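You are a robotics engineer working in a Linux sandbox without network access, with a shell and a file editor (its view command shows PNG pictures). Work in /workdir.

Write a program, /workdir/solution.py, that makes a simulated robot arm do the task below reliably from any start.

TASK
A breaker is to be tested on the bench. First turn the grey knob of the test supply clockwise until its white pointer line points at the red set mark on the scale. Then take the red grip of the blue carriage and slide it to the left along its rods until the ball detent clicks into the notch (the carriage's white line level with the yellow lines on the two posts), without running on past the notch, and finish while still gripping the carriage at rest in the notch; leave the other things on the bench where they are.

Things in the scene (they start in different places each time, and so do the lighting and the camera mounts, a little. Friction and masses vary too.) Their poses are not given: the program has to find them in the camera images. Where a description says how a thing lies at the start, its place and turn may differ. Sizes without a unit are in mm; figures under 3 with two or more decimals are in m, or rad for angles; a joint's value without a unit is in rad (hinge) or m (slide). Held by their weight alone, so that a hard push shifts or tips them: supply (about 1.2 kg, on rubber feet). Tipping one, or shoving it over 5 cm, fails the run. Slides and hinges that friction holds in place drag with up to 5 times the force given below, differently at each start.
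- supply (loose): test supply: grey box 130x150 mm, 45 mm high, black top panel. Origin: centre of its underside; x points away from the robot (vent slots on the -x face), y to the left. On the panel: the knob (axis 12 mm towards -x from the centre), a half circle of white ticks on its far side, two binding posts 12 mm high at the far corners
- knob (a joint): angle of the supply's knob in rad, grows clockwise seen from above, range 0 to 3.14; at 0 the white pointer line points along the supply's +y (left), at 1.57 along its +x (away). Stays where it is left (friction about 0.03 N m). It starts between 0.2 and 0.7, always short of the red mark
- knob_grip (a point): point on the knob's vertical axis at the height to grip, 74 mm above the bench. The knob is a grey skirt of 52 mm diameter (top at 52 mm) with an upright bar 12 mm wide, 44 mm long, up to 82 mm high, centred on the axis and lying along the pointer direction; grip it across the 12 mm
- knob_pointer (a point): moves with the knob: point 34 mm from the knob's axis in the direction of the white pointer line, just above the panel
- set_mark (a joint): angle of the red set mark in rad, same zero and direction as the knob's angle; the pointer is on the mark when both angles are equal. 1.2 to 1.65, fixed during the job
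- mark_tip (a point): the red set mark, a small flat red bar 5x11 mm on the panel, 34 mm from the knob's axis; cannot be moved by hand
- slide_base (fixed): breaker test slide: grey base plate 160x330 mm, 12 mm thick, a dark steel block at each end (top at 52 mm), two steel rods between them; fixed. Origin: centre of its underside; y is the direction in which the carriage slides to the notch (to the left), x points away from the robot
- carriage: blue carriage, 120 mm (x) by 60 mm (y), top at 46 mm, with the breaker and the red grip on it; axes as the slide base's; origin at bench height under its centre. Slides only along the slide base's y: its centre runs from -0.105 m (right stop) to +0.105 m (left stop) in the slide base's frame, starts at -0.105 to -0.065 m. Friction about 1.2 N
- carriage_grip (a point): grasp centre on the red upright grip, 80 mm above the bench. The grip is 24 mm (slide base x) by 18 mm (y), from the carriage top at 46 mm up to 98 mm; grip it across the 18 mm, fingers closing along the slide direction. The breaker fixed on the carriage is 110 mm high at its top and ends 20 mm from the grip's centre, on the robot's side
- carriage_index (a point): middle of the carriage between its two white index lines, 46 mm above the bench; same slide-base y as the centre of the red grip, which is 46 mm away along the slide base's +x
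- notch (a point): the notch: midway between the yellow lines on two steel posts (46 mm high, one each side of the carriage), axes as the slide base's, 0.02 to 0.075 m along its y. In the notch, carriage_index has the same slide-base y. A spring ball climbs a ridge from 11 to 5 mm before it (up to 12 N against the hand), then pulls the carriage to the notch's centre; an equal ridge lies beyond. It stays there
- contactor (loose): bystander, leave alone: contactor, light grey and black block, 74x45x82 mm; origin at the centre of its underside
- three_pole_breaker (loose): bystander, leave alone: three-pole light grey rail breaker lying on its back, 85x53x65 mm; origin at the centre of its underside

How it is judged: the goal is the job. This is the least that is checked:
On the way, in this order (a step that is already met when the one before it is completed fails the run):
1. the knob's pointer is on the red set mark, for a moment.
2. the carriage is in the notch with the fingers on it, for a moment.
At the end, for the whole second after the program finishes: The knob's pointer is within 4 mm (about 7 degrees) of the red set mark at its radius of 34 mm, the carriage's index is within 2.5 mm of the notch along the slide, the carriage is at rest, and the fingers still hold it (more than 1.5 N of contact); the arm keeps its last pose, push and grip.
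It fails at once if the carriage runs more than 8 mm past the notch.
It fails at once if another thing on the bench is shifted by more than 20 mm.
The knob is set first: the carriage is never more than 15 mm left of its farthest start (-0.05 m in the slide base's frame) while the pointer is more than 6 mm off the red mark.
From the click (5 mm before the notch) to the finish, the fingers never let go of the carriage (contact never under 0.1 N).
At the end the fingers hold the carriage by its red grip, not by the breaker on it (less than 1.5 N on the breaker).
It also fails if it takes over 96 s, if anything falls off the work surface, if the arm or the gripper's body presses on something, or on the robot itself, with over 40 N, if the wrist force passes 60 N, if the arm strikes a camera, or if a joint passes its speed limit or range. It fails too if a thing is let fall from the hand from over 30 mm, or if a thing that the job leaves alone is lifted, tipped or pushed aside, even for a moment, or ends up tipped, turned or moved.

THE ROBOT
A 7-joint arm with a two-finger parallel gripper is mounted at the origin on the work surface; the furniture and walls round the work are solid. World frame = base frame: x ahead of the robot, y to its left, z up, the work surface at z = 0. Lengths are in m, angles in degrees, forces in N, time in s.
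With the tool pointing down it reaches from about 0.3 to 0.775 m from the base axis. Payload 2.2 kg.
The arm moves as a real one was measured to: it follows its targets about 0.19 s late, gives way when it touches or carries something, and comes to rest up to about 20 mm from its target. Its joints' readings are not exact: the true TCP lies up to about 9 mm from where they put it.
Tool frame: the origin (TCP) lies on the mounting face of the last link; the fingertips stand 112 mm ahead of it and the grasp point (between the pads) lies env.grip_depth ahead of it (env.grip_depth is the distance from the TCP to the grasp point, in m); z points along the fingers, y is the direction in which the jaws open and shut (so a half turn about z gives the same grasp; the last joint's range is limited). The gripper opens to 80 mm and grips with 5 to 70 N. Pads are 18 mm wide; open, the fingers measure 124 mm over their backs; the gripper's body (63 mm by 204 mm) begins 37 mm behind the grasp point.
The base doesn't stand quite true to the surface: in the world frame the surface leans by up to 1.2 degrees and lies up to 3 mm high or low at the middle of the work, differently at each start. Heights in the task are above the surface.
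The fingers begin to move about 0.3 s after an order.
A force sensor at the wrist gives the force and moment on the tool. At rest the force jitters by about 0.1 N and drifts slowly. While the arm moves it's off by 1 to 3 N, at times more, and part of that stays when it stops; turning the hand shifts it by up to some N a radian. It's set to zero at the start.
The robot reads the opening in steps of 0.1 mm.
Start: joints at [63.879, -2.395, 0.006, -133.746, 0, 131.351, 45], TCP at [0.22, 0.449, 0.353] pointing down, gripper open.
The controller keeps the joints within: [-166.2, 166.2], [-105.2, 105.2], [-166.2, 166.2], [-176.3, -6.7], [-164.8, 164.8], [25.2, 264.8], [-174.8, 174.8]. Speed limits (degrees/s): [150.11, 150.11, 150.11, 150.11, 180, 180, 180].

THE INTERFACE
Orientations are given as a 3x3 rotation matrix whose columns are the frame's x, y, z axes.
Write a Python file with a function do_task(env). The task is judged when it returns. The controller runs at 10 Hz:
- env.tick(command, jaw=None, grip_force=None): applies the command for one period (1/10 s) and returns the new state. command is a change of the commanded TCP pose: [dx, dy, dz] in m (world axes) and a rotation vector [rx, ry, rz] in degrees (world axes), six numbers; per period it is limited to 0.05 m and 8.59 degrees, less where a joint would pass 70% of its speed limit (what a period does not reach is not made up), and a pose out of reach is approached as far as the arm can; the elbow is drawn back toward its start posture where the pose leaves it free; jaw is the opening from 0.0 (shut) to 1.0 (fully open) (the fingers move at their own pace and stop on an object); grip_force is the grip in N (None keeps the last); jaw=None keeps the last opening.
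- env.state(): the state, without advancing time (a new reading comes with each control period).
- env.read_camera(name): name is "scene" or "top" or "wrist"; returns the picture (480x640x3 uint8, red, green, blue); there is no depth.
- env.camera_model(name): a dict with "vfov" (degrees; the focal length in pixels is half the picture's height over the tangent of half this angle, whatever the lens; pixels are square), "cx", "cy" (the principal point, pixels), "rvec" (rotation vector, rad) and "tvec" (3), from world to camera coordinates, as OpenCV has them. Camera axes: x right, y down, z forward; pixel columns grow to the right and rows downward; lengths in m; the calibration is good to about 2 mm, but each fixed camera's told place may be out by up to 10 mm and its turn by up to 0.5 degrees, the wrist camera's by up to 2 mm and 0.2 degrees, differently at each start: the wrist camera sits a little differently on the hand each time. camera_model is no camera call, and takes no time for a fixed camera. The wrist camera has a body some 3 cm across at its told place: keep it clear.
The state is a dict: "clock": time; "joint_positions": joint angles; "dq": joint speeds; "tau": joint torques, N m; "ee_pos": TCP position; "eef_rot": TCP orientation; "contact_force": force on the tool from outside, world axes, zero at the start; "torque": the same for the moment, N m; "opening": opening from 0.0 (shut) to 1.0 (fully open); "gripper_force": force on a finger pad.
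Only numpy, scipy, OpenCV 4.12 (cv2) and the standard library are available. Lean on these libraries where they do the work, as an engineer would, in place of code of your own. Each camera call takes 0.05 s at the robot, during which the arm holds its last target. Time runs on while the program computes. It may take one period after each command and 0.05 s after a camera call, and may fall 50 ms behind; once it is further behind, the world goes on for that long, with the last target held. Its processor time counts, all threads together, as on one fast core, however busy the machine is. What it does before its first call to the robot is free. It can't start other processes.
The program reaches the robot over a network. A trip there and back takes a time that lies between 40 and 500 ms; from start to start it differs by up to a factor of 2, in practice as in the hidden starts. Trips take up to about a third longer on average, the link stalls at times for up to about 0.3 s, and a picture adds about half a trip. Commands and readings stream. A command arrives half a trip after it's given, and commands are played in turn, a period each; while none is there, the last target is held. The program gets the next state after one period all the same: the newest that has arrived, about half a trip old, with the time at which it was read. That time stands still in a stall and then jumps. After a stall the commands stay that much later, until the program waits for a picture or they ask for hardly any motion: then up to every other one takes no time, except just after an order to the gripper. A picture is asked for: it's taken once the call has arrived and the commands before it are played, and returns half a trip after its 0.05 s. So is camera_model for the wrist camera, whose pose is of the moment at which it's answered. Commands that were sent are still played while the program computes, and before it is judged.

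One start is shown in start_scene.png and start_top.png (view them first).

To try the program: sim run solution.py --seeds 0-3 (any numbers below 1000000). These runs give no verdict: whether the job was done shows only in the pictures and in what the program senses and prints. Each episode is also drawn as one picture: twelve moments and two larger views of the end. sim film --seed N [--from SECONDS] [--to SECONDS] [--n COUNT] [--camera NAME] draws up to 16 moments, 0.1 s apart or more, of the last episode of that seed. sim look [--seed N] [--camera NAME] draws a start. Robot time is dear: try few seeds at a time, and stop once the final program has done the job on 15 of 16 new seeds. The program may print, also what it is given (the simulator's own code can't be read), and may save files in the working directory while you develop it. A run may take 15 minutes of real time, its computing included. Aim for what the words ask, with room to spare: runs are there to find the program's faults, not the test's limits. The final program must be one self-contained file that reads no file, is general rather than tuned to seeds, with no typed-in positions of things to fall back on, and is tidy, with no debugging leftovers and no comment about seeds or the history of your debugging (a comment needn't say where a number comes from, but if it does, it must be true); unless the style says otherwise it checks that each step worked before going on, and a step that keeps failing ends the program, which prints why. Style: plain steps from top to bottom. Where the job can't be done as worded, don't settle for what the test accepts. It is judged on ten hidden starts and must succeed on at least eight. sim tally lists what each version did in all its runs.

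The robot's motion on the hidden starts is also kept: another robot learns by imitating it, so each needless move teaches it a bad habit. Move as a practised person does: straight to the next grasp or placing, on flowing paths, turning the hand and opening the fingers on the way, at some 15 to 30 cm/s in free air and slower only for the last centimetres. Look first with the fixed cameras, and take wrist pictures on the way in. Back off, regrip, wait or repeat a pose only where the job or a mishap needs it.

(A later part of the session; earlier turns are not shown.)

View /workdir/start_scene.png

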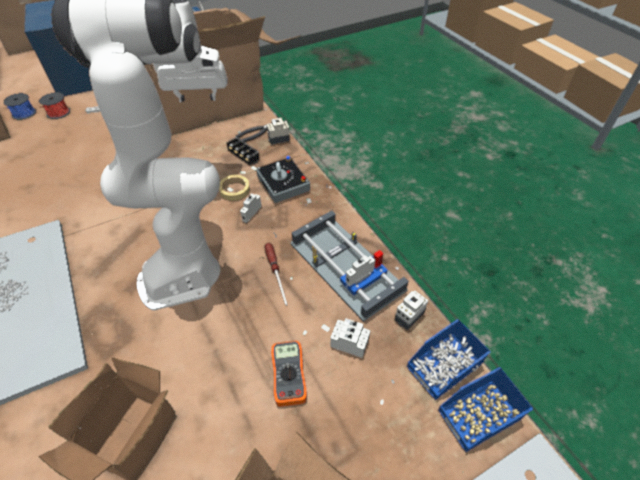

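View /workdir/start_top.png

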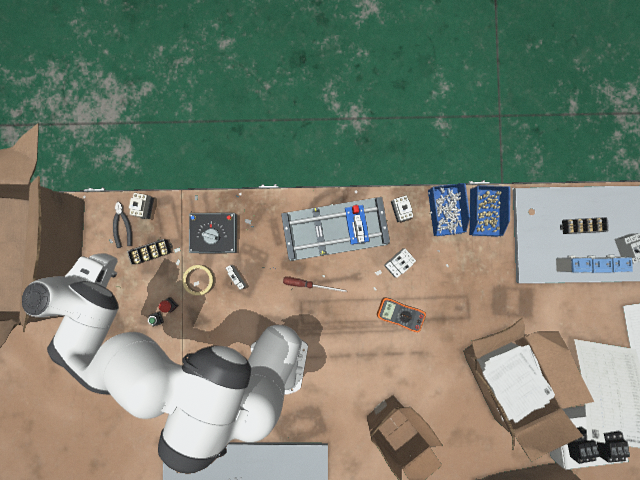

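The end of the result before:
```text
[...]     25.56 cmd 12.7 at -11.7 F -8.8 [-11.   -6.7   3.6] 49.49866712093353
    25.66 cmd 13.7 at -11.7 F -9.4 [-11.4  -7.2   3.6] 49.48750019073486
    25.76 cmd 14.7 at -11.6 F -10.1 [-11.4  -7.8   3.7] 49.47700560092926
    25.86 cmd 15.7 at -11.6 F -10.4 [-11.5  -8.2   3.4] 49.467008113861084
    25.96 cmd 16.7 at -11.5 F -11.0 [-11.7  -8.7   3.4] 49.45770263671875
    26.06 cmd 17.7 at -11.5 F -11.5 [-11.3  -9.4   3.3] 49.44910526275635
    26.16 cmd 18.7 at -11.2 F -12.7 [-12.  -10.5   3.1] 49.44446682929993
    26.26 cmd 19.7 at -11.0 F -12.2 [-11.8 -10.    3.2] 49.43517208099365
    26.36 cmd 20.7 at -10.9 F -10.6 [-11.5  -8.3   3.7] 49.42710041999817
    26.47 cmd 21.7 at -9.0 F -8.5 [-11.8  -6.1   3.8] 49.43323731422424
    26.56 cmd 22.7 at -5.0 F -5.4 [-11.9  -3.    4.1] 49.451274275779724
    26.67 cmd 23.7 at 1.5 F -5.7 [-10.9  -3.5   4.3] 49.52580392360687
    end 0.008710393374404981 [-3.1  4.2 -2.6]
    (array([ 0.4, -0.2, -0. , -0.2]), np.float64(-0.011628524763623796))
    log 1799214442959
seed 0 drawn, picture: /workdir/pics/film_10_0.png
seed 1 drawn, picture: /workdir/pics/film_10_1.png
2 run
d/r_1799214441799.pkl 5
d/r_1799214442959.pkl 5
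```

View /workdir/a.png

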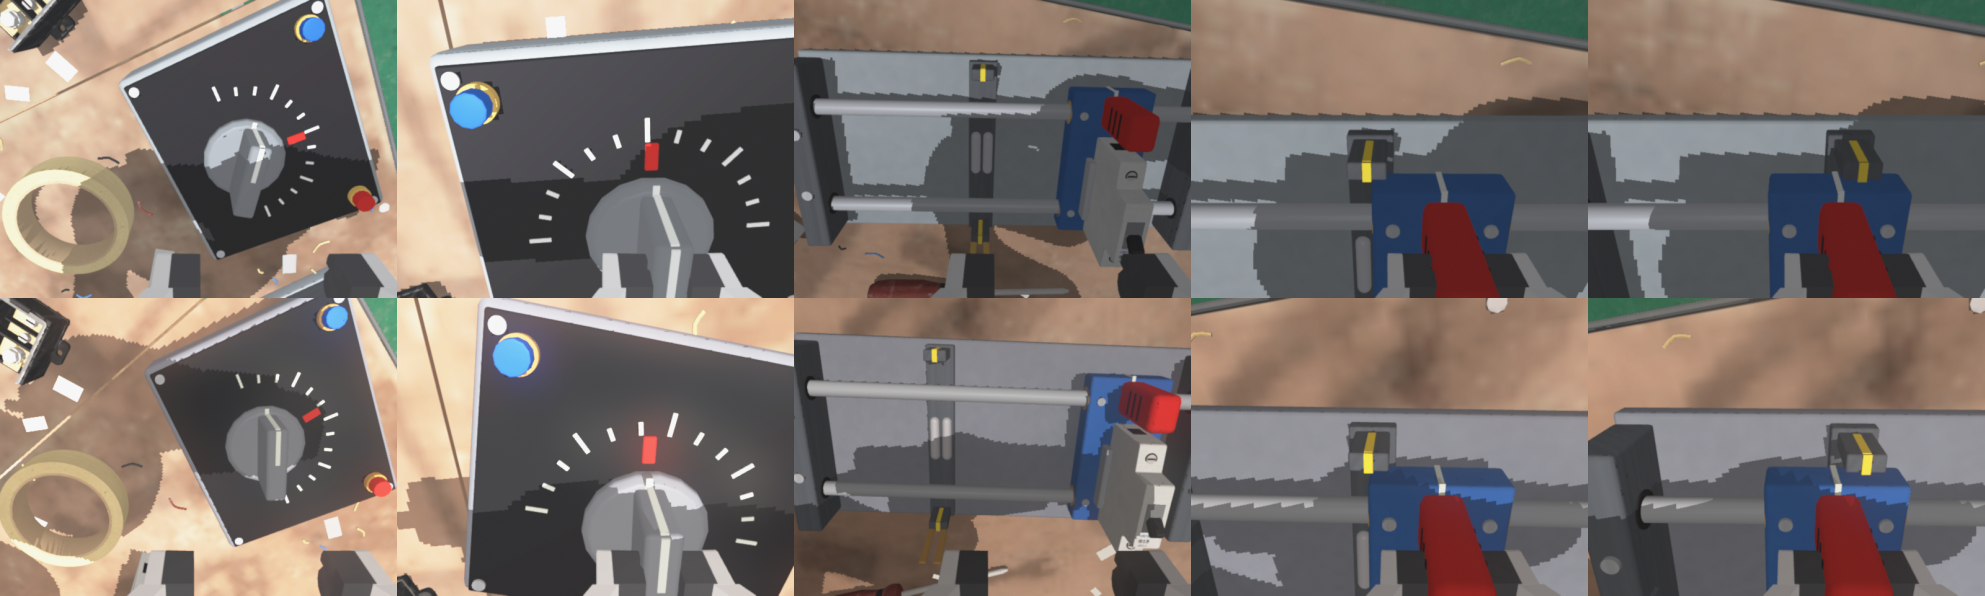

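```bash
cd /workdir; cat > tr.py <<'E'
import pickle,glob,sys,numpy as np
np.set_printoptions(precision=1,suppress=True,linewidth=160)
for f in sorted(glob.glob('d/r_*'))[-int(sys.argv[1]):]:
    L=pickle.load(open(f,'rb'));c=np.zeros(3);p0=None;print(f)
    for i,e in enumerate(L):
        s=e[3];p=s['ee_pos']+.1034*s['eef_rot'][:,2]
        if p0 is None:p0=p
        if e[0]=='t':c=c+e[1][:3]
        print(i,e[0],f"{s['clock']:.2f}",(c+p0)*1000,(p-p0-c)*1000,f"y {p[1]*1000:.1f} dq {abs(s['dq']).max():.1f}",s['contact_force'],f"{s['opening']*80:.1f} {s['gripper_force']:.0f}")
E
python3 tr.py 1 | awk '$1<168+15 || $1>212'
```

```text
d/r_1799214442959.pkl
0 m 0.11 [220.1 448.9 248.9] [0. 0. 0.] y 448.9 dq 0.1 [ 0.3 -0.1 -0. ] 80.0 0
1 p 0.49 [220.1 448.9 248.9] [-0. -0. -0.] y 448.9 dq 0.1 [ 0.  -0.3 -0.2] 80.0 0
2 m 0.49 [220.1 448.9 248.9] [-0. -0. -0.] y 448.9 dq 0.1 [ 0.  -0.3 -0.2] 80.0 0
3 t 0.58 [221.6 447.3 248.5] [-1.5  1.7  0.4] y 448.9 dq 0.1 [-0.   0.  -0.1] 80.0 0
4 t 0.68 [226.  442.4 247.2] [-5.9  6.6  1.7] y 448.9 dq 0.1 [ 0.3  0.3 -0.1] 80.0 0
5 t 0.78 [233.2 434.3 245.1] [-13.1  14.6   3.9] y 448.9 dq 0.1 [-0.  0. -0.] 80.0 0
6 t 0.88 [242.9 423.5 242.1] [-22.8  25.5   6.8] y 448.9 dq 0.1 [-0.   0.1 -0.2] 80.0 0
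7 t 0.98 [254.9 410.1 238.3] [-34.3  38.3  10.3] y 448.3 dq 2.2 [-0.3  0.4  0.2] 80.0 0
8 t 1.08 [268.8 394.6 233.9] [-45.3  50.7  13.2] y 445.2 dq 4.9 [-1.3  0.8  0.5] 75.3 0
9 t 1.18 [284.2 377.5 228.8] [-54.   61.1  15.2] y 438.5 dq 7.2 [-1.8  0.5 -0.4] 66.0 0
10 t 1.28 [300.5 359.2 223.2] [-59.8  69.4  16.5] y 428.6 dq 9.6 [-0.1  1.2  0.5] 56.1 0
11 t 1.39 [317.3 340.5 217.2] [-61.6  74.5  17.1] y 415.0 dq 12.9 [ 0.9  1.2 -0.4] 46.3 0
12 t 1.48 [334.1 321.8 210.8] [-65.3  80.5  19. ] y 402.3 dq 14.3 [0.7 1.7 0.2] 44.3 0
13 t 1.58 [350.3 303.8 204.3] [-63.5  79.7  19.8] y 383.5 dq 15.7 [-0.4  1.5 -1.5] 44.1 0
14 t 1.69 [365.4 286.9 197.6] [-60.9  76.7  20.8] y 363.6 dq 16.2 [-0.8 -0.3 -0.4] 44.0 0
15 t 1.78 [378.9 271.8 191. ] [-59.6  74.5  22.6] y 346.4 dq 17.0 [-1.5  0.9  0.8] 44.0 0
16 t 1.89 [390.4 259.  184.5] [-54.1  66.2  24. ] y 325.2 dq 17.9 [-0.6  0.   1.5] 44.0 0
17 t 1.98 [399.4 248.9 178.3] [-49.6  58.4  26.4] y 307.3 dq 17.8 [-0.8 -0.   0.4] 44.0 0
18 t 2.08 [405.6 242.  172.4] [-41.9  46.9  28.2] y 288.9 dq 17.1 [1.3 1.  0.2] 44.0 0
19 t 2.18 [408.5 238.8 167.2] [-32.2  33.9  28.3] y 272.7 dq 15.7 [ 1.1  0.8 -0.4] 44.0 0
20 t 2.29 [408.8 238.4 165. ] [-20.8  19.6  24. ] y 258.1 dq 13.7 [1.5 0.1 1.2] 44.0 0
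21 t 2.38 [408.8 238.4 165. ] [-13.2   9.8  17.9] y 248.3 dq 11.9 [ 0.4 -0.1  0.6] 44.0 0
22 t 2.49 [408.8 238.4 165. ] [-7.2  1.9 10.6] y 240.3 dq 9.8 [ 0.4  0.1 -0.1] 44.0 0
23 t 2.58 [408.8 238.4 165. ] [-4.5 -1.9  5.3] y 236.5 dq 7.6 [ 0.1  0.3 -0.3] 44.0 0
24 t 2.68 [408.8 238.4 165. ] [-3.5 -3.5  1.3] y 234.9 dq 3.9 [ 0.1 -0.8  0. ] 44.0 0
25 t 2.78 [408.8 238.4 165. ] [-3.6 -3.4 -0.2] y 235.0 dq 3.9 [-0.3  0.1  0.3] 44.0 0
26 t 2.88 [408.8 238.4 165. ] [-4.  -2.7 -0.3] y 235.7 dq 4.4 [-0.7  0.2  0.1] 44.0 0
27 t 2.98 [408.8 238.4 165. ] [-4.2 -2.4 -0.3] y 236.1 dq 4.3 [-0.7  0.1 -0.1] 44.0 0
28 t 3.08 [408.8 238.4 165. ] [-4.2 -2.3 -0.4] y 236.1 dq 4.1 [-0.2 -0.2 -0.1] 44.0 0
29 t 3.18 [408.8 238.4 165. ] [-4.2 -2.4 -0.4] y 236.0 dq 4.1 [-0.4  0.1  0. ] 44.0 0
30 t 3.29 [408.8 238.4 165. ] [-4.2 -2.4 -0.4] y 236.0 dq 3.9 [-0.   0.2 -0.2] 44.0 0
31 t 3.39 [408.8 238.4 165. ] [-4.2 -2.4 -0.4] y 236.0 dq 3.7 [-0.4 -0.1 -0. ] 44.0 0
32 t 3.49 [408.8 238.4 165. ] [-4.2 -2.4 -0.5] y 236.0 dq 3.5 [-0.3 -0.2 -0.1] 44.0 0
33 t 3.58 [408.8 238.4 165. ] [-4.2 -2.4 -0.5] y 236.0 dq 3.4 [-0.6 -0.1 -0.3] 44.0 0
34 t 3.68 [408.8 238.4 165. ] [-4.2 -2.3 -0.5] y 236.1 dq 3.3 [-0.2 -0.  -0. ] 44.0 0
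35 t 3.79 [408.8 238.4 165. ] [-4.2 -2.3 -0.5] y 236.1 dq 3.2 [-0.3  0.2 -0.1] 44.0 0
36 t 3.89 [408.8 238.4 165. ] [-4.2 -2.3 -0.5] y 236.1 dq 3.0 [-0.2 -0.1 -0.1] 44.0 0
37 t 3.98 [408.8 238.4 165. ] [-4.2 -2.3 -0.6] y 236.1 dq 2.9 [-0.3  0.2  0. ] 44.0 0
38 t 4.08 [408.8 238.4 165. ] [-4.3 -2.3 -0.6] y 236.1 dq 2.9 [-0.4 -0.1  0.1] 44.0 0
39 t 4.19 [408.8 238.4 165. ] [-4.3 -2.3 -0.6] y 236.2 dq 2.8 [-0.5 -0.  -0.1] 44.0 0
40 t 4.28 [408.8 238.4 165. ] [-4.3 -2.2 -0.6] y 236.2 dq 2.7 [-0.4  0.1 -0.3] 44.0 0
41 p 4.67 [408.8 238.4 165. ] [-4.3 -2.2 -0.6] y 236.2 dq 1.3 [-0.5 -0.2 -0.3] 44.0 0
42 t 4.87 [409.8 237.8 162.5] [-5.2 -1.6  1.8] y 236.2 dq 0.1 [-0.2 -0.  -0.2] 44.0 0
43 t 4.97 [412.3 236.  155.4] [-7.7  0.2  9. ] y 236.2 dq 0.1 [-0.5 -0.1  0. ] 44.0 0
44 t 5.07 [415.8 233.5 144.2] [-11.2   2.7  20.2] y 236.2 dq 0.2 [-0.5 -0.2  0.1] 44.0 0
45 t 5.17 [419.7 230.8 130.2] [-14.9   5.4  34.2] y 236.2 dq 1.4 [-0.6  0.  -0. ] 44.0 0
46 t 5.28 [423.1 228.3 115. ] [-17.2   7.5  48.4] y 235.8 dq 6.0 [-0.1 -0.1  0.4] 44.0 0
47 t 5.37 [425.6 226.5 100.4] [-17.5   7.8  59.1] y 234.3 dq 11.9 [-0.7 -0.3  0.6] 44.0 0
48 t 5.47 [426.9 225.6  88.3] [-15.4   5.8  61.6] y 231.4 dq 17.7 [-0.4 -0.1  0.5] 44.0 0
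49 t 5.57 [427.3 225.4  80.3] [-13.1   2.9  57.8] y 228.3 dq 21.2 [2.1 0.6 1.4] 44.0 0
50 t 5.67 [427.3 225.3  77.5] [-11.   -0.5  45.5] y 224.9 dq 23.4 [ 0.2 -0.9 -0.2] 44.0 0
51 t 5.78 [427.3 225.3  77.5] [-9.5 -3.4 28.7] y 222.0 dq 23.3 [-0.5  0.6 -0.6] 44.0 0
52 t 5.88 [427.3 225.3  77.5] [-8.5 -4.6 15.2] y 220.7 dq 19.7 [-0.3 -0.3 -0.5] 44.0 0
53 t 5.97 [427.3 225.3  77.5] [-7.7 -4.8  5.9] y 220.6 dq 13.9 [-1.4 -0.4 -1.2] 44.0 0
54 t 6.07 [427.3 225.3  77.5] [-7.  -4.3  0.2] y 221.1 dq 6.7 [ 0.2 -0.6  0.1] 44.0 0
55 t 6.17 [427.3 225.3  77.5] [-6.2 -3.4 -1.4] y 221.9 dq 1.6 [-0.5 -0.  -0.3] 44.0 0
56 t 6.27 [427.3 225.3  77.5] [-5.4 -2.7 -0.9] y 222.6 dq 1.3 [-0.5  0.1  0.3] 44.0 0
57 t 6.37 [427.3 225.3  77.5] [-4.8 -2.4 -0.6] y 223.0 dq 1.4 [-0.6 -0.1 -0.3] 44.0 0
58 t 6.47 [427.3 225.3  77.5] [-4.7 -2.3 -0.5] y 223.1 dq 1.5 [-0.4  0.1 -0.1] 44.0 0
59 t 6.58 [427.3 225.3  77.5] [-4.7 -2.3 -0.5] y 223.1 dq 1.3 [-0.7  0.1  0.2] 44.0 0
60 t 6.67 [427.3 225.3  77.5] [-4.7 -2.2 -0.5] y 223.1 dq 1.3 [-0.4 -0.2  0.3] 44.0 0
61 t 6.77 [427.3 225.3  77.5] [-4.8 -2.2 -0.6] y 223.2 dq 1.1 [-0.3 -0.2  0.1] 44.0 0
62 t 6.87 [427.3 225.3  77.5] [-4.8 -2.1 -0.6] y 223.2 dq 1.2 [-0.2  0.  -0.1] 40.0 0
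63 t 6.97 [427.3 225.3  77.5] [-4.8 -2.1 -0.6] y 223.2 dq 1.0 [-0.6 -0.   0. ] 30.1 0
64 t 7.07 [427.3 225.3  77.5] [-4.9 -2.1 -0.6] y 223.3 dq 1.1 [-0.1  0.  -0.1] 21.0 0
65 t 7.17 [427.3 225.3  77.5] [-4.3 -2.4 -0.5] y 222.9 dq 2.8 [-1.8  3.3 -1.6] 11.7 30
66 t 7.27 [427.3 225.3  77.5] [-4.3 -2.4 -0.5] y 223.0 dq 1.0 [-0.1 -0.6 -0.6] 11.7 30
67 t 7.38 [427.3 225.3  77.5] [-4.3 -2.3 -0.5] y 223.0 dq 0.7 [-0.3 -0.4 -0.4] 11.7 30
68 t 7.47 [427.3 225.3  77.5] [-4.4 -2.3 -0.5] y 223.0 dq 0.8 [-0.2 -0.5  0.2] 11.7 30
69 t 7.57 [427.3 225.3  77.5] [-4.3 -2.4 -0.5] y 223.0 dq 0.2 [-0.7 -0.2  0.1] 11.7 30
70 t 7.67 [427.3 225.3  77.5] [-4.3 -2.4 -0.5] y 222.9 dq 7.6 [-0.6 -0.6  0.2] 11.7 30
71 t 7.78 [427.3 225.3  77.5] [-4.3 -2.4 -0.5] y 222.9 dq 28.3 [-0.3 -0.5  0.7] 11.7 30
72 t 7.87 [427.3 225.3  77.5] [-4.3 -2.5 -0.5] y 222.9 dq 40.7 [-1.1  0.5 -0.3] 11.7 30
73 t 7.97 [427.3 225.3  77.5] [-4.2 -2.5 -0.5] y 222.8 dq 51.9 [ 0.2  1.2 -0.9] 11.7 30
74 t 8.07 [427.3 225.3  77.5] [-4.2 -2.6 -0.5] y 222.8 dq 60.2 [-1.7  2.3 -1.7] 11.7 30
75 t 8.16 [427.3 225.3  77.5] [-4.2 -2.6 -0.4] y 222.7 dq 64.5 [ 0.4  0.1 -1.7] 11.7 30
76 t 8.28 [427.3 225.3  77.5] [-4.1 -2.7 -0.4] y 222.7 dq 65.5 [-1.8  0.3 -0.8] 11.7 30
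77 t 8.37 [427.3 225.3  77.5] [-4.1 -2.7 -0.4] y 222.6 dq 62.7 [-2.1  0.  -0.1] 11.7 30
78 t 8.47 [427.3 225.3  77.5] [-4.  -2.8 -0.3] y 222.6 dq 56.1 [-1.6 -0.4 -1.2] 11.7 30
79 t 8.57 [427.3 225.3  77.5] [-4.  -2.8 -0.3] y 222.6 dq 45.5 [-2.  -0.3 -0.7] 11.7 30
80 t 8.67 [427.3 225.3  77.5] [-4.  -2.8 -0.3] y 222.5 dq 34.1 [-3.5 -0.3 -0.4] 11.7 30
81 t 8.78 [427.3 225.3  77.5] [-3.9 -2.8 -0.3] y 222.5 dq 18.9 [-3.1 -0.8 -0.1] 11.7 30
82 t 8.87 [427.3 225.3  77.5] [-3.9 -2.8 -0.3] y 222.5 dq 8.5 [-3.6 -1.1  0.6] 11.7 30
83 t 8.97 [427.3 225.3  77.5] [-3.9 -2.8 -0.3] y 222.5 dq 3.5 [-3.7 -1.1  0.2] 11.7 30
84 t 9.07 [427.3 225.3  77.5] [-3.9 -2.8 -0.3] y 222.5 dq 1.9 [-3.5 -0.8  0.3] 11.7 30
85 t 9.18 [427.3 225.3  77.5] [-3.9 -2.8 -0.3] y 222.5 dq 1.1 [-3.2 -1.2  0.4] 11.7 30
86 p 9.54 [427.3 225.3  77.5] [-4.  -2.9 -0.4] y 222.4 dq 1.8 [-4.2 -1.1  5.4] 11.7 30
87 t 9.71 [427.3 225.3  77.5] [-4.  -2.9 -0.4] y 222.4 dq 0.1 [-4.2 -1.2  5.4] 11.7 30
88 t 9.80 [427.3 225.3  77.5] [-4.  -2.9 -0.4] y 222.4 dq 0.1 [-4.4 -1.3  5.6] 11.7 30
89 t 9.90 [427.3 225.3  77.5] [-4.  -2.9 -0.4] y 222.4 dq 0.1 [-4.3 -1.4  5.6] 11.7 30
90 t 10.01 [427.3 225.3  77.5] [-4.  -2.9 -0.4] y 222.4 dq 1.8 [-4.1 -1.5  5.5] 11.7 30
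91 t 10.11 [427.3 225.3  77.5] [-4.  -2.9 -0.4] y 222.4 dq 2.7 [-4.4 -1.4  6. ] 11.7 30
92 t 10.20 [427.3 225.3  77.5] [-4.1 -2.8 -0.5] y 222.6 dq 3.2 [-1.6 -0.   0.7] 16.4 0
93 t 10.29 [427.3 225.3  79.1] [-4.2 -2.4 -2.2] y 222.8 dq 2.9 [-1.5 -0.2 -0. ] 24.8 0
94 t 10.41 [427.3 225.   83.8] [-4.4 -2.  -7. ] y 223.0 dq 2.6 [-1.8  0.1  0.3] 36.4 0
95 t 10.51 [427.2 223.8  91.5] [ -4.4  -0.9 -14.8] y 222.9 dq 2.6 [-1.6 -0.   0.1] 43.0 0
96 t 10.60 [427.  220.7 101.7] [ -4.2   2.2 -25.1] y 222.8 dq 2.3 [-1.6 -0.1  0. ] 43.9 0
97 t 10.70 [426.7 214.5 113.8] [ -3.3   8.3 -37. ] y 222.8 dq 3.1 [-2.1 -0.2  0.3] 44.0 0
98 t 10.80 [426.1 204.5 126.6] [ -1.3  18.5 -48.6] y 222.9 dq 3.7 [-2.5  0.6 -0.5] 44.0 0
99 t 10.91 [425.3 190.5 139.2] [  2.   32.4 -57. ] y 222.9 dq 7.3 [-1.6  0.6  0. ] 44.0 0
100 t 11.01 [424.3 173.  150.9] [  5.4  48.6 -61.3] y 221.7 dq 13.3 [-2.7 -0.  -0.8] 44.0 0
101 t 11.11 [423.2 152.5 161.5] [  9.1  65.6 -60.9] y 218.1 dq 18.9 [-2.4  0.4  0.4] 44.0 0
102 t 11.20 [421.9 129.5 170.9] [ 12.5  82.  -58.2] y 211.5 dq 23.6 [-2.2  1.2  0.6] 44.0 0
103 t 11.30 [420.4 104.4 179.1] [ 15.2  94.9 -52.7] y 199.3 dq 26.9 [-2.8  2.1  0.5] 44.0 0
104 t 11.40 [418.9  77.9 186.1] [ 16.9 104.2 -46.7] y 182.0 dq 28.1 [-1.   0.3 -1.9] 44.0 0
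105 t 11.50 [417.3  50.2 192.2] [ 18.2 110.3 -40.9] y 160.5 dq 27.8 [-2.4  0.1 -0.6] 44.0 0
106 t 11.60 [415.7  21.8 197.2] [ 18.9 114.2 -35.6] y 135.9 dq 26.5 [-3.8  0.6 -0.1] 44.0 0
107 t 11.70 [414.1  -7.  201.3] [ 19.2 116.3 -30.7] y 109.4 dq 25.5 [-2.8  0.2 -1.6] 44.0 0
108 t 11.80 [412.5 -35.6 204.6] [ 19.  117.1 -26.2] y 81.5 dq 28.0 [-1.2  1.4  0.3] 44.0 0
109 t 11.91 [410.9 -63.9 207.1] [ 18.3 114.2 -21.5] y 50.4 dq 30.1 [-2.9  1.   2.1] 44.0 0
110 t 12.00 [409.3 -91.3 208.9] [ 17.6 114.9 -18.1] y 23.6 dq 31.7 [-0.1 -1.4 -0.8] 44.0 0
111 t 12.10 [ 407.8 -117.6  210.1] [ 16.5 111.8 -14.4] y -5.8 dq 33.3 [ 0.3  1.8 -2.3] 44.0 0
112 t 12.20 [ 406.4 -142.5  210.6] [ 15.2 107.6 -11. ] y -34.8 dq 34.4 [-2.1  1.1  1.5] 44.0 0
113 t 12.31 [ 405.1 -165.6  210.7] [ 12.8 100.2  -8.4] y -65.4 dq 34.8 [-0.9 -0.  -0.3] 44.0 0
114 t 12.40 [ 403.9 -186.6  210.3] [ 9.7 96.8 -7.1] y -89.9 dq 34.7 [-1.5 -1.   1.5] 44.0 0
115 t 12.51 [ 402.8 -205.4  209.5] [ 5.9 88.4 -5.1] y -117.0 dq 33.3 [-3.5  0.5  2.4] 44.0 0
116 t 12.60 [ 401.9 -221.6  208.4] [ 3.3 83.  -1.6] y -138.7 dq 31.2 [-2.3  0.8  0.8] 44.0 0
117 t 12.70 [ 401.1 -235.2  206.9] [ 0.9 74.   2.6] y -161.1 dq 28.8 [-2.8 -0.4  2.7] 44.0 0
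118 t 12.80 [ 400.5 -245.8  205.3] [-1.1 63.5  5.8] y -182.2 dq 26.3 [-1.8 -0.6  0.5] 44.0 0
119 t 12.90 [ 400.1 -253.3  203.4] [-2.5 52.4  7.7] y -200.9 dq 25.4 [0.1 0.3 0.5] 44.0 0
120 t 13.00 [ 399.9 -257.5  201.3] [-3.5 40.6  8.7] y -216.8 dq 22.4 [-2.3 -1.3  1.2] 44.0 0
121 t 13.11 [ 399.8 -258.3  200. ] [-4.2 26.9  8.1] y -231.3 dq 18.6 [-2.2  1.3  0.8] 44.0 0
122 t 13.20 [ 399.8 -258.3  200. ] [-4.9 16.7  6.1] y -241.5 dq 15.0 [-2.1 -0.1  0.9] 44.0 0
123 t 13.30 [ 399.8 -258.3  200. ] [-5.6  8.1  3.7] y -250.2 dq 10.7 [-1.5  0.5  0.3] 44.0 0
124 t 13.40 [ 399.8 -258.3  200. ] [-5.9  3.   1.5] y -255.3 dq 9.7 [-2.2 -0.7 -0.1] 44.0 0
125 t 13.51 [ 399.8 -258.3  200. ] [-5.5  1.4 -0.4] y -256.9 dq 9.2 [-2.2  0.   0.2] 44.0 0
126 t 13.60 [ 399.8 -258.3  200. ] [-4.8  1.6 -1.2] y -256.6 dq 9.3 [-2.  -0.2 -0.1] 44.0 0
127 t 13.70 [ 399.8 -258.3  200. ] [-4.2  2.2 -1.4] y -256.0 dq 8.6 [-2.1  0.1 -0.5] 44.0 0
128 t 13.81 [ 399.8 -258.3  200. ] [-4.   2.4 -1.3] y -255.8 dq 8.1 [-1.9  0.1 -0.3] 44.0 0
129 t 13.90 [ 399.8 -258.3  200. ] [-4.   2.3 -1.2] y -255.9 dq 7.8 [-1.9  0.3 -0.1] 44.0 0
130 t 14.00 [ 399.8 -258.3  200. ] [-4.1  2.1 -1.1] y -256.1 dq 7.5 [-1.9  0.2 -0. ] 44.0 0
131 t 14.10 [ 399.8 -258.3  200. ] [-4.1  2.  -1.1] y -256.2 dq 7.2 [-2.3  0.4  0. ] 44.0 0
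132 t 14.20 [ 399.8 -258.3  200. ] [-4.1  2.  -1. ] y -256.2 dq 6.9 [-1.9  0.3 -0. ] 44.0 0
133 t 14.30 [ 399.8 -258.3  200. ] [-4.1  2.  -0.9] y -256.2 dq 6.7 [-1.9  0.2 -0.1] 44.0 0
134 t 14.40 [ 399.8 -258.3  200. ] [-4.1  2.  -0.9] y -256.2 dq 6.4 [-2.1  0.3 -0. ] 44.0 0
135 t 14.50 [ 399.8 -258.3  200. ] [-4.1  2.  -0.8] y -256.3 dq 6.2 [-2.2  0.5 -0.4] 44.0 0
136 t 14.60 [ 399.8 -258.3  200. ] [-4.1  2.  -0.8] y -256.3 dq 6.0 [-2.   0.3 -0.2] 44.0 0
137 t 14.70 [ 399.8 -258.3  200. ] [-4.1  2.  -0.8] y -256.3 dq 5.7 [-1.7  0.3 -0.1] 44.0 0
138 t 14.80 [ 399.8 -258.3  200. ] [-4.1  1.9 -0.8] y -256.3 dq 5.6 [-2.2  0.4 -0.2] 44.0 0
139 t 14.91 [ 399.8 -258.3  200. ] [-4.1  1.9 -0.8] y -256.3 dq 5.5 [-2.2  0.2 -0. ] 44.0 0
140 t 15.01 [ 399.8 -258.3  200. ] [-4.1  1.9 -0.8] y -256.4 dq 5.2 [-2.1  0.  -0.1] 44.0 0
141 t 15.10 [ 399.8 -258.3  200. ] [-4.1  1.9 -0.8] y -256.4 dq 4.9 [-2.  -0.1 -0. ] 44.0 0
142 p 15.48 [ 399.8 -258.3  200. ] [-4.2  1.8 -0.8] y -256.4 dq 2.8 [-2.1  0.1 -0.1] 44.0 0
143 t 15.59 [ 400.1 -260.4  199.2] [-4.5  3.9 -0.1] y -256.5 dq 0.7 [-2.1  0.1 -0.2] 44.0 0
144 t 15.68 [ 400.8 -266.7  196.7] [-5.3 10.1  2.4] y -256.6 dq 0.2 [-2.2  0.3 -0.2] 44.0 0
145 t 15.78 [ 402.  -276.4  192. ] [-6.4 19.8  7.1] y -256.6 dq 0.1 [-2.3  0.1 -0.3] 44.0 0
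146 t 15.89 [ 403.4 -288.7  184.9] [-8.  31.9 14.2] y -256.8 dq 2.8 [-2.2  0.4 -0.4] 44.0 0
147 t 15.99 [ 405.  -302.4  175. ] [-9.7 43.6 23.7] y -258.8 dq 5.1 [-2.1  0.2  0.1] 44.0 0
148 t 16.08 [ 406.7 -315.9  162.4] [-11.6  52.6  35.2] y -263.3 dq 7.8 [-2.5 -0.3 -0.6] 44.0 0
149 t 16.19 [ 408.1 -327.9  147.5] [-13.5  55.6  46.9] y -272.3 dq 14.0 [-2.5  0.4 -0.1] 44.0 0
150 t 16.28 [ 409.2 -337.1  131.3] [-14.8  54.7  58.4] y -282.4 dq 19.6 [-2.2  0.9 -0.1] 44.0 0
151 t 16.39 [ 409.9 -343.   115.5] [-14.6  46.5  65.5] y -296.5 dq 25.6 [-1.4  1.   0.7] 44.0 0
152 t 16.48 [ 410.2 -346.2  101.4] [-14.   37.3  68.8] y -308.9 dq 29.5 [-3.2 -0.4  0.1] 44.0 0
153 t 16.58 [ 410.4 -347.4   90.6] [-13.   26.3  64.9] y -321.1 dq 31.7 [-2.8 -0.3 -0.3] 44.0 0
154 t 16.69 [ 410.4 -347.7   83.8] [-11.5  16.3  53.4] y -331.3 dq 31.0 [-0.9 -0.7  0.4] 44.0 0
155 t 16.78 [ 410.4 -347.7   81.5] [-10.4  10.5  39.8] y -337.2 dq 28.3 [-2.3  0.4 -0.6] 44.0 0
156 t 16.89 [ 410.4 -347.7   81.5] [-9.1  6.7 22.6] y -341.0 dq 22.8 [-1.1 -0.2 -0.2] 44.0 0
157 t 16.98 [ 410.4 -347.7   81.5] [-8.3  5.2 10.9] y -342.5 dq 16.9 [-2.7 -0.2  0.7] 44.0 0
158 t 17.08 [ 410.4 -347.7   81.5] [-7.4  4.5  2.3] y -343.2 dq 9.8 [-2.3 -0.3 -1.2] 44.0 0
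159 t 17.18 [ 410.4 -347.7   81.5] [-6.6  4.2 -1.7] y -343.5 dq 3.4 [-2.1  0.5 -0.7] 44.0 0
160 t 17.28 [ 410.4 -347.7   81.5] [-5.8  3.8 -2. ] y -343.9 dq 3.0 [-1.8  0.1  0. ] 44.0 0
161 t 17.38 [ 410.4 -347.7   81.5] [-4.9  3.2 -1.4] y -344.5 dq 2.8 [-2.1  0.3 -0.6] 44.0 0
162 t 17.48 [ 410.4 -347.7   81.5] [-4.5  2.9 -1.2] y -344.8 dq 2.6 [-1.9  0.2 -0.1] 44.0 0
163 t 17.58 [ 410.4 -347.7   81.5] [-4.3  3.  -1.2] y -344.7 dq 2.5 [-1.8  0.1 -0.1] 44.0 0
164 t 17.68 [ 410.4 -347.7   81.5] [-4.2  3.1 -1.3] y -344.6 dq 2.5 [-2.5  0.2 -0.2] 44.0 0
165 t 17.79 [ 410.4 -347.7   81.5] [-4.1  3.3 -1.4] y -344.5 dq 2.4 [-2.   0.2 -0.2] 44.0 0
166 t 17.88 [ 410.4 -347.7   81.5] [-4.   3.4 -1.5] y -344.4 dq 2.3 [-1.8  0.2  0.4] 44.0 0
167 t 17.99 [ 410.4 -347.7   81.5] [-3.9  3.5 -1.5] y -344.3 dq 2.3 [-2.1  0.3 -0.1] 44.0 0
168 t 18.09 [ 410.4 -347.7   81.5] [-3.8  3.5 -1.6] y -344.2 dq 2.1 [-1.9 -0.1  0.2] 44.0 0
169 t 18.19 [ 410.4 -347.7   81.5] [-3.8  3.6 -1.6] y -344.2 dq 2.1 [-2.1  0.1  0.2] 44.0 0
170 t 18.28 [ 410.4 -347.7   81.5] [-3.8  3.5 -1.7] y -344.2 dq 2.1 [-2.1  0.1  0.4] 44.0 0
171 t 18.38 [ 410.4 -347.7   81.5] [-3.8  3.5 -1.7] y -344.2 dq 2.0 [-2.2  0.4  0.1] 44.0 0
172 t 18.48 [ 410.4 -347.7   81.5] [-3.9  3.4 -1.7] y -344.3 dq 1.9 [-2.3  0.   0.1] 44.0 0
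173 t 18.58 [ 410.4 -347.7   81.5] [-3.9  3.3 -1.8] y -344.4 dq 2.0 [-2.1  0.1  0.1] 44.0 0
174 t 18.69 [ 410.4 -347.7   81.5] [-4.   3.3 -1.8] y -344.4 dq 1.8 [-1.8 -0.  -0.1] 44.0 0
175 t 18.79 [ 410.4 -347.7   81.5] [-4.   3.2 -1.8] y -344.5 dq 1.7 [-2.3  0.   0. ] 44.0 0
176 t 18.88 [ 410.4 -347.7   81.5] [-4.   3.2 -1.9] y -344.5 dq 1.8 [-2.  -0.   0.1] 44.0 0
177 t 18.99 [ 410.4 -347.7   81.5] [-4.   3.1 -1.9] y -344.6 dq 1.7 [-1.9  0.1 -0.1] 44.0 0
178 t 19.07 [ 410.4 -347.7   81.5] [-4.1  3.1 -1.9] y -344.6 dq 1.6 [-2.  -0.3  0. ] 44.0 0
179 t 19.18 [ 410.4 -347.7   81.5] [-4.1  3.1 -1.9] y -344.7 dq 1.5 [-2.4 -0.3  0. ] 44.0 0
180 t 19.28 [ 410.4 -347.7   81.5] [-4.1  3.  -2. ] y -344.7 dq 1.4 [-2.1 -0.  -0.1] 44.0 0
181 t 19.38 [ 410.4 -347.7   81.5] [-4.2  3.  -2. ] y -344.7 dq 1.4 [-2.  -0.2  0. ] 40.0 0
182 t 19.48 [ 410.4 -347.7   81.5] [-4.2  2.9 -2. ] y -344.8 dq 1.4 [-2.  -0.5 -0.2] 30.8 0
213 t 22.86 [ 438.9 -214.6   81.5] [-10.2 -11.6  -2.8] y -226.2 dq 1.3 [-9.   0.4  4.6] 17.8 50
214 t 22.96 [ 439.1 -213.6   81.5] [-10.2 -11.5  -2.8] y -225.1 dq 1.2 [-9.3  0.4  4.6] 17.8 50
215 t 23.07 [ 439.3 -212.6   81.5] [-10.2 -11.4  -2.8] y -224.0 dq 1.2 [-9.3  0.5  4.1] 17.8 50
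216 t 23.16 [ 439.5 -211.7   81.5] [-10.2 -11.5  -2.8] y -223.1 dq 1.2 [-9.2 -0.2  4.2] 17.8 50
217 t 23.27 [ 439.7 -210.7   81.5] [-10.3 -11.4  -2.8] y -222.1 dq 1.1 [-9.4  0.2  4.1] 17.8 50
218 t 23.36 [ 439.9 -209.7   81.5] [-10.3 -11.5  -2.8] y -221.2 dq 1.0 [-9.7  0.2  4.4] 17.8 50
219 t 23.46 [ 440.1 -208.7   81.5] [-10.3 -11.5  -2.8] y -220.3 dq 1.1 [-9.6  0.2  4.2] 17.8 50
220 t 23.56 [ 440.4 -207.8   81.5] [-10.4 -11.6  -2.8] y -219.3 dq 1.1 [-9.7  0.2  4.1] 17.8 50
221 t 23.66 [ 440.6 -206.8   81.5] [-10.4 -11.6  -2.8] y -218.3 dq 1.2 [-9.7 -0.4  4.2] 17.8 50
222 t 23.76 [ 440.8 -205.8   81.5] [-10.4 -11.5  -2.8] y -217.3 dq 1.2 [-9.5  0.1  4.4] 17.8 50
223 t 23.86 [ 441.  -204.8   81.5] [-10.4 -11.5  -2.8] y -216.3 dq 1.3 [-9.8  0.2  4.2] 17.8 50
224 t 23.96 [ 441.2 -203.8   81.5] [-10.5 -11.5  -2.8] y -215.3 dq 1.2 [-9.3  0.3  3.9] 17.8 50
225 t 24.06 [ 441.4 -202.9   81.5] [-10.5 -11.5  -2.8] y -214.3 dq 1.2 [-9.7  0.2  3.9] 17.8 50
226 t 24.17 [ 441.6 -201.9   81.5] [-10.5 -11.4  -2.8] y -213.2 dq 1.2 [-9.9  0.3  4.3] 17.8 50
227 t 24.26 [ 441.8 -200.9   81.5] [-10.5 -11.4  -2.8] y -212.3 dq 1.2 [-9.6  0.1  4.5] 17.8 50
228 t 24.37 [ 442.  -199.9   81.5] [-10.5 -11.3  -2.8] y -211.3 dq 1.2 [-9.6 -0.6  3.9] 17.8 50
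229 t 24.46 [ 442.2 -199.    81.5] [-10.7 -12.1  -2.8] y -211.1 dq 0.5 [-10.   -0.8   4. ] 17.8 50
230 t 24.56 [ 442.4 -198.    81.5] [-10.9 -13.1  -2.8] y -211.1 dq 0.4 [-10.1  -1.3   3.9] 17.8 50
231 t 24.66 [ 442.7 -197.    81.5] [-11.1 -14.   -2.8] y -211.0 dq 0.5 [-10.1  -1.9   3.6] 17.8 50
232 t 24.77 [ 442.9 -196.    81.5] [-11.3 -14.9  -2.8] y -210.9 dq 0.5 [-10.   -2.2   4. ] 17.8 50
233 t 24.87 [ 443.1 -195.    81.5] [-11.5 -15.8  -2.8] y -210.8 dq 0.5 [-10.4  -2.9   4. ] 17.8 50
234 t 24.97 [ 443.3 -194.1   81.5] [-11.7 -16.7  -2.8] y -210.8 dq 0.4 [-10.4  -3.5   3.8] 17.8 50
235 t 25.06 [ 443.5 -193.1   81.5] [-11.9 -17.6  -2.8] y -210.7 dq 0.5 [-10.7  -3.8   3.6] 17.8 50
236 t 25.16 [ 443.7 -192.1   81.5] [-12.1 -18.5  -2.8] y -210.6 dq 0.5 [-10.6  -4.7   3.6] 17.8 50
237 t 25.26 [ 443.9 -191.1   81.5] [-12.3 -19.4  -2.8] y -210.5 dq 0.4 [-10.7  -5.1   3.9] 17.8 50
238 t 25.36 [ 444.1 -190.2   81.5] [-12.5 -20.3  -2.8] y -210.5 dq 0.5 [-11.   -5.4   3.7] 17.8 50
239 t 25.46 [ 444.3 -189.2   81.5] [-12.7 -21.2  -2.8] y -210.4 dq 0.5 [-11.1  -6.2   3.7] 17.8 50
240 t 25.56 [ 444.5 -188.2   81.5] [-12.9 -22.2  -2.8] y -210.4 dq 0.5 [-11.   -6.7   3.6] 17.8 49
241 t 25.66 [ 444.7 -187.2   81.5] [-13.1 -23.1  -2.8] y -210.3 dq 0.5 [-11.4  -7.2   3.6] 17.8 49
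242 t 25.76 [ 445.  -186.2   81.5] [-13.3 -24.1  -2.8] y -210.3 dq 0.5 [-11.4  -7.8   3.7] 17.8 49
243 t 25.86 [ 445.2 -185.3   81.5] [-13.4 -25.   -2.8] y -210.3 dq 0.5 [-11.5  -8.2   3.4] 17.8 49
244 t 25.96 [ 445.4 -184.3   81.5] [-13.6 -25.9  -2.8] y -210.2 dq 0.5 [-11.7  -8.7   3.4] 17.8 49
245 t 26.06 [ 445.6 -183.3   81.5] [-13.9 -26.9  -2.9] y -210.2 dq 0.4 [-11.3  -9.4   3.3] 17.8 49
246 t 26.16 [ 445.8 -182.3   81.5] [-14.  -27.6  -2.9] y -209.9 dq 0.9 [-12.  -10.5   3.1] 17.8 49
247 t 26.26 [ 446.  -181.4   81.5] [-14.2 -28.3  -2.8] y -209.7 dq 0.6 [-11.8 -10.    3.2] 17.8 49
248 t 26.36 [ 446.2 -180.4   81.5] [-14.4 -29.2  -2.9] y -209.6 dq 0.6 [-11.5  -8.3   3.7] 17.8 49
249 t 26.47 [ 446.4 -179.4   81.5] [-14.2 -28.4  -2.8] y -207.8 dq 3.5 [-11.8  -6.1   3.8] 17.8 49
250 t 26.56 [ 446.6 -178.4   81.5] [-13.7 -25.3  -2.9] y -203.7 dq 7.2 [-11.9  -3.    4.1] 17.8 49
251 t 26.67 [ 446.8 -177.4   81.5] [-12.7 -20.   -2.9] y -197.4 dq 4.0 [-10.9  -3.5   4.3] 17.8 50
252 t 26.77 [ 446.1 -180.8   81.5] [-11.5 -13.7  -2.9] y -194.6 dq 3.2 [-10.9  -2.4   5.5] 17.8 50
253 t 26.86 [ 444.4 -189.    81.5] [-9.2 -2.6 -2.9] y -191.6 dq 4.6 [-10.5   0.2   5.1] 17.8 50
254 t 26.96 [ 442.6 -197.2   81.5] [-6.6 10.1 -2.9] y -187.1 dq 4.5 [-10.7   0.7   5.2] 17.8 50
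255 t 27.06 [ 441.9 -200.6   81.5] [-5.4 15.9 -2.9] y -184.6 dq 0.8 [-10.1   1.4   4.6] 17.8 50
256 t 27.16 [ 441.9 -200.6   81.5] [-5.4 16.  -2.9] y -184.6 dq 0.2 [-8.9  2.8  4.2] 17.8 50
257 t 27.27 [ 441.9 -200.6   81.5] [-5.7 14.6 -2.9] y -185.9 dq 2.9 [-4.8  2.2 -3.1] 17.8 50
258 t 27.37 [ 441.9 -200.6   81.5] [-6.3 11.7 -2.9] y -188.9 dq 4.0 [-4.1  1.7 -2.5] 17.8 50
259 t 27.46 [ 441.9 -200.6   81.5] [-6.6 10.3 -2.8] y -190.3 dq 0.1 [-3.1  4.2 -2.6] 17.8 50
260 p 27.85 [ 441.9 -200.6   81.5] [-6.6 10.3 -2.8] y -190.3 dq 0.1 [-3.4  3.8 -2.6] 17.8 50
```

```bash
cd /workdir; which gcc cc; cat > model.py <<'E'
import pickle,glob,numpy as np
from scipy.optimize import least_squares
np.set_printoptions(precision=2,suppress=True,linewidth=170)
def simulate(tc,c,x0,T,m,k,d,fr,F0,shape,tau,dt=.002):
    # vectorised over trailing parameter axis; tc: (n,B) play times; c: (n,B); notch at 0
    B=c.shape[1];x=np.zeros(B)+x0;v=np.zeros(B);cf=c[0].copy();X=[];ar=np.arange(B)
    for t in np.arange(0,T,dt):
        i=np.clip((tc<=t).sum(0)-1,0,len(c)-1);cf+=(c[i,ar]-cf)*np.minimum(dt/tau,1)
        u=np.where(x<0,x+.005,x-.005)/.006
        R=np.where(abs(u)<1,F0*u*(1+shape*(1-u*u)),0)
        v=v+dt*(k*(cf-x)-d*v+R)/m
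        v=np.sign(v)*np.maximum(abs(v)-dt*fr/m,0);x=x+dt*v;X.append(x)
    return np.array(X)
if __name__=='__main__':
  for f in sorted(glob.glob('d/r_*'))[:2]:
    L=pickle.load(open(f,'rb'));ip=[i for i,e in enumerate(L) if e[0]=='p']
    gp=lambda s:s['ee_pos']+.1034*s['eef_rot'][:,2]
    i0=max(i for i,e in enumerate(L) if e[3]['gripper_force']<20)+2
    al=np.array(L[ip[-2]+2][1][:3]);al/=np.linalg.norm(al)
    S=L[i0:-1];cm=np.cumsum([np.dot(e[1][:3],al) if e[0]=='t' else 0 for e in S]);x=np.array([gp(e[3])@al for e in S]);t=np.array([e[3]['clock'] for e in S]);t-=t[0]
    j=ip[-2]-i0;x-=x[0];on=x[j+32];x-=on+.011;cm+=x[0]
    tt=t.copy();tt[:j]=np.arange(j)*.1;tt[j+1:]=t[j+1]+np.arange(len(t)-j-1)*.1;tt[j]=tt[j-1]
    seg=np.arange(len(t))>j
    def run(P):
        m,k,d,fr,F0,shape,tau,l0,l1,off,dx=P
        tc=tt[:,None]+np.where(seg[:,None],l1,l0);tc[0]=-1
        # soften the step timing by linear interpolation in ten sub-steps
        n=8;tcs=(tc[:,None]+(np.arange(n)*.1/n)[None,:,None]).reshape(-1,P.shape[1]);pc=np.r_[cm[0],cm[:-1]]
        cs=(pc[:,None]+(cm-pc)[:,None]*np.arange(1,n+1)/n).ravel()[:,None]+off+dx
        o=np.argsort(tcs[:,0],kind='stable')
        X=simulate(tcs[o],cs[o],x[0]+dx,t[-1]+.01,m,k,d,fr,F0,shape,tau,.004)
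        return (X[np.round(t/.004).astype(int)]-dx-x[:,None])*1000
    mu=np.array([5,620,75,4,10.5,.2,.02,.1,.1,0,0]);sd=np.array([1.5,40,20,1.5,1,.3,.015,.04,.04,.002,.0005]);rng=np.random.default_rng(0)
    for it in range(14):
        P=mu[:,None]+sd[:,None]*rng.standard_normal((11,300));P[0]=P[0].clip(1);P[6]=P[6].clip(.004)
        r=run(P);cost=np.log1p(r[:-4]**2).sum(0);b=np.argsort(cost)[:25];mu=P[:,b].mean(1);sd=.6*P[:,b].std(1)+.4*sd
    print(P[:,b[0]]*[1,1,1,1,1,1,1,1,1,1e3,1e3],cost[b[0]]);print(r[:,b[0]]);print(x*1000)
E
time python3 model.py
```

```text
[  9.58 601.29  85.2    5.61   9.88   0.02   0.03   0.18   0.14  -3.27  -0.31] 18.87390140872861
[ 0.   -0.02 -0.02 -0.03 -0.1  -0.27 -0.24 -0.21  0.07  0.15 -0.06 -0.28 -0.37 -0.17  0.23  0.24  0.25  0.25  0.25  0.24  0.21  0.21  0.12  0.03 -0.03 -0.03 -0.01  0.01
  0.03  0.04  0.01 -0.   -0.02 -0.04 -0.05 -0.05 -0.07 -0.07 -0.09 -0.1  -0.12 -0.13 -0.05  0.61  0.58  0.51  0.41  0.35  0.3   0.16  0.1   0.06  0.   -0.03 -0.08 -0.12
 -0.39 -0.5  -0.56 -0.39 -0.22 -0.4  -0.35  2.64  7.5  11.15  9.93  8.98  8.62  6.73  4.31]
[-100.47 -100.45 -100.45 -100.43 -100.37 -100.1   -98.23  -91.42  -81.27  -68.79  -55.98  -44.91  -37.    -32.95  -32.14  -32.14  -32.14  -32.14  -32.14  -32.13  -32.1
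  -32.03  -31.53  -30.66  -29.59  -28.47  -27.39  -26.36  -25.36  -24.45  -23.36  -22.36  -21.34  -20.33  -19.32  -18.39  -17.29  -16.29  -15.27  -14.26  -13.24  -12.23
  -11.31  -11.26  -11.23  -11.16  -11.06  -11.    -10.95  -10.81  -10.75  -10.71  -10.65  -10.62  -10.57  -10.53  -10.26  -10.15  -10.09  -10.04   -9.28   -6.74   -1.48
    2.71    3.74    4.72    6.4     7.35    7.45    7.45    7.44]
[  9.15 598.28  82.6    5.88  10.92   0.46   0.03   0.16   0.15  -1.66  -0.19] 20.626049734126354
[ 0.   -0.    0.01  0.01 -0.06 -0.23 -0.23 -0.23  0.17  0.48  0.41  0.02 -0.26 -0.53 -0.67 -0.69 -0.59 -0.34  0.03  0.3   0.3   0.29  0.3   0.29  0.26  0.2   0.07 -0.03
 -0.06 -0.05 -0.    0.05  0.07  0.08  0.11  0.12  0.13  0.11  0.1   0.08  0.07  0.04  0.04  0.02  0.75  0.72  0.66  0.59  0.48  0.43  0.38  0.25  0.16  0.11  0.06  0.02
 -0.03 -0.06 -0.11 -0.16 -0.2  -0.45 -0.54 -0.11 -0.66 -2.34 -1.08  2.92  7.11  5.77  3.42  3.41  4.41  5.41  4.19]
[-147.24 -147.24 -147.25 -147.25 -147.18 -146.96 -145.53 -140.39 -131.75 -120.11 -106.5   -90.98  -78.16  -65.17  -53.72  -44.21  -36.52  -32.42  -30.45  -30.26  -30.26
  -30.25  -30.26  -30.25  -30.2   -29.85  -29.04  -27.88  -26.84  -25.74  -24.64  -23.74  -22.69  -21.8   -20.83  -19.86  -18.87  -17.85  -16.84  -15.82  -14.8   -13.69
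  -12.77  -11.68  -11.5   -11.47  -11.41  -11.34  -11.23  -11.18  -11.13  -11.    -10.91  -10.86  -10.81  -10.77  -10.72  -10.68  -10.64  -10.59  -10.55  -10.29  -10.07
   -9.95   -8.1    -4.01    2.44    5.32    8.36   12.91   15.41   15.41   14.06   11.02    9.66]
which: no gcc in (/usr/local/sbin:/usr/local/bin:/usr/sbin:/usr/bin:/sbin:/bin)
which: no cc in (/usr/local/sbin:/usr/local/bin:/usr/sbin:/usr/bin:/sbin:/bin)

real	0m5.738s
user	0m6.131s
sys	0m0.076s
```

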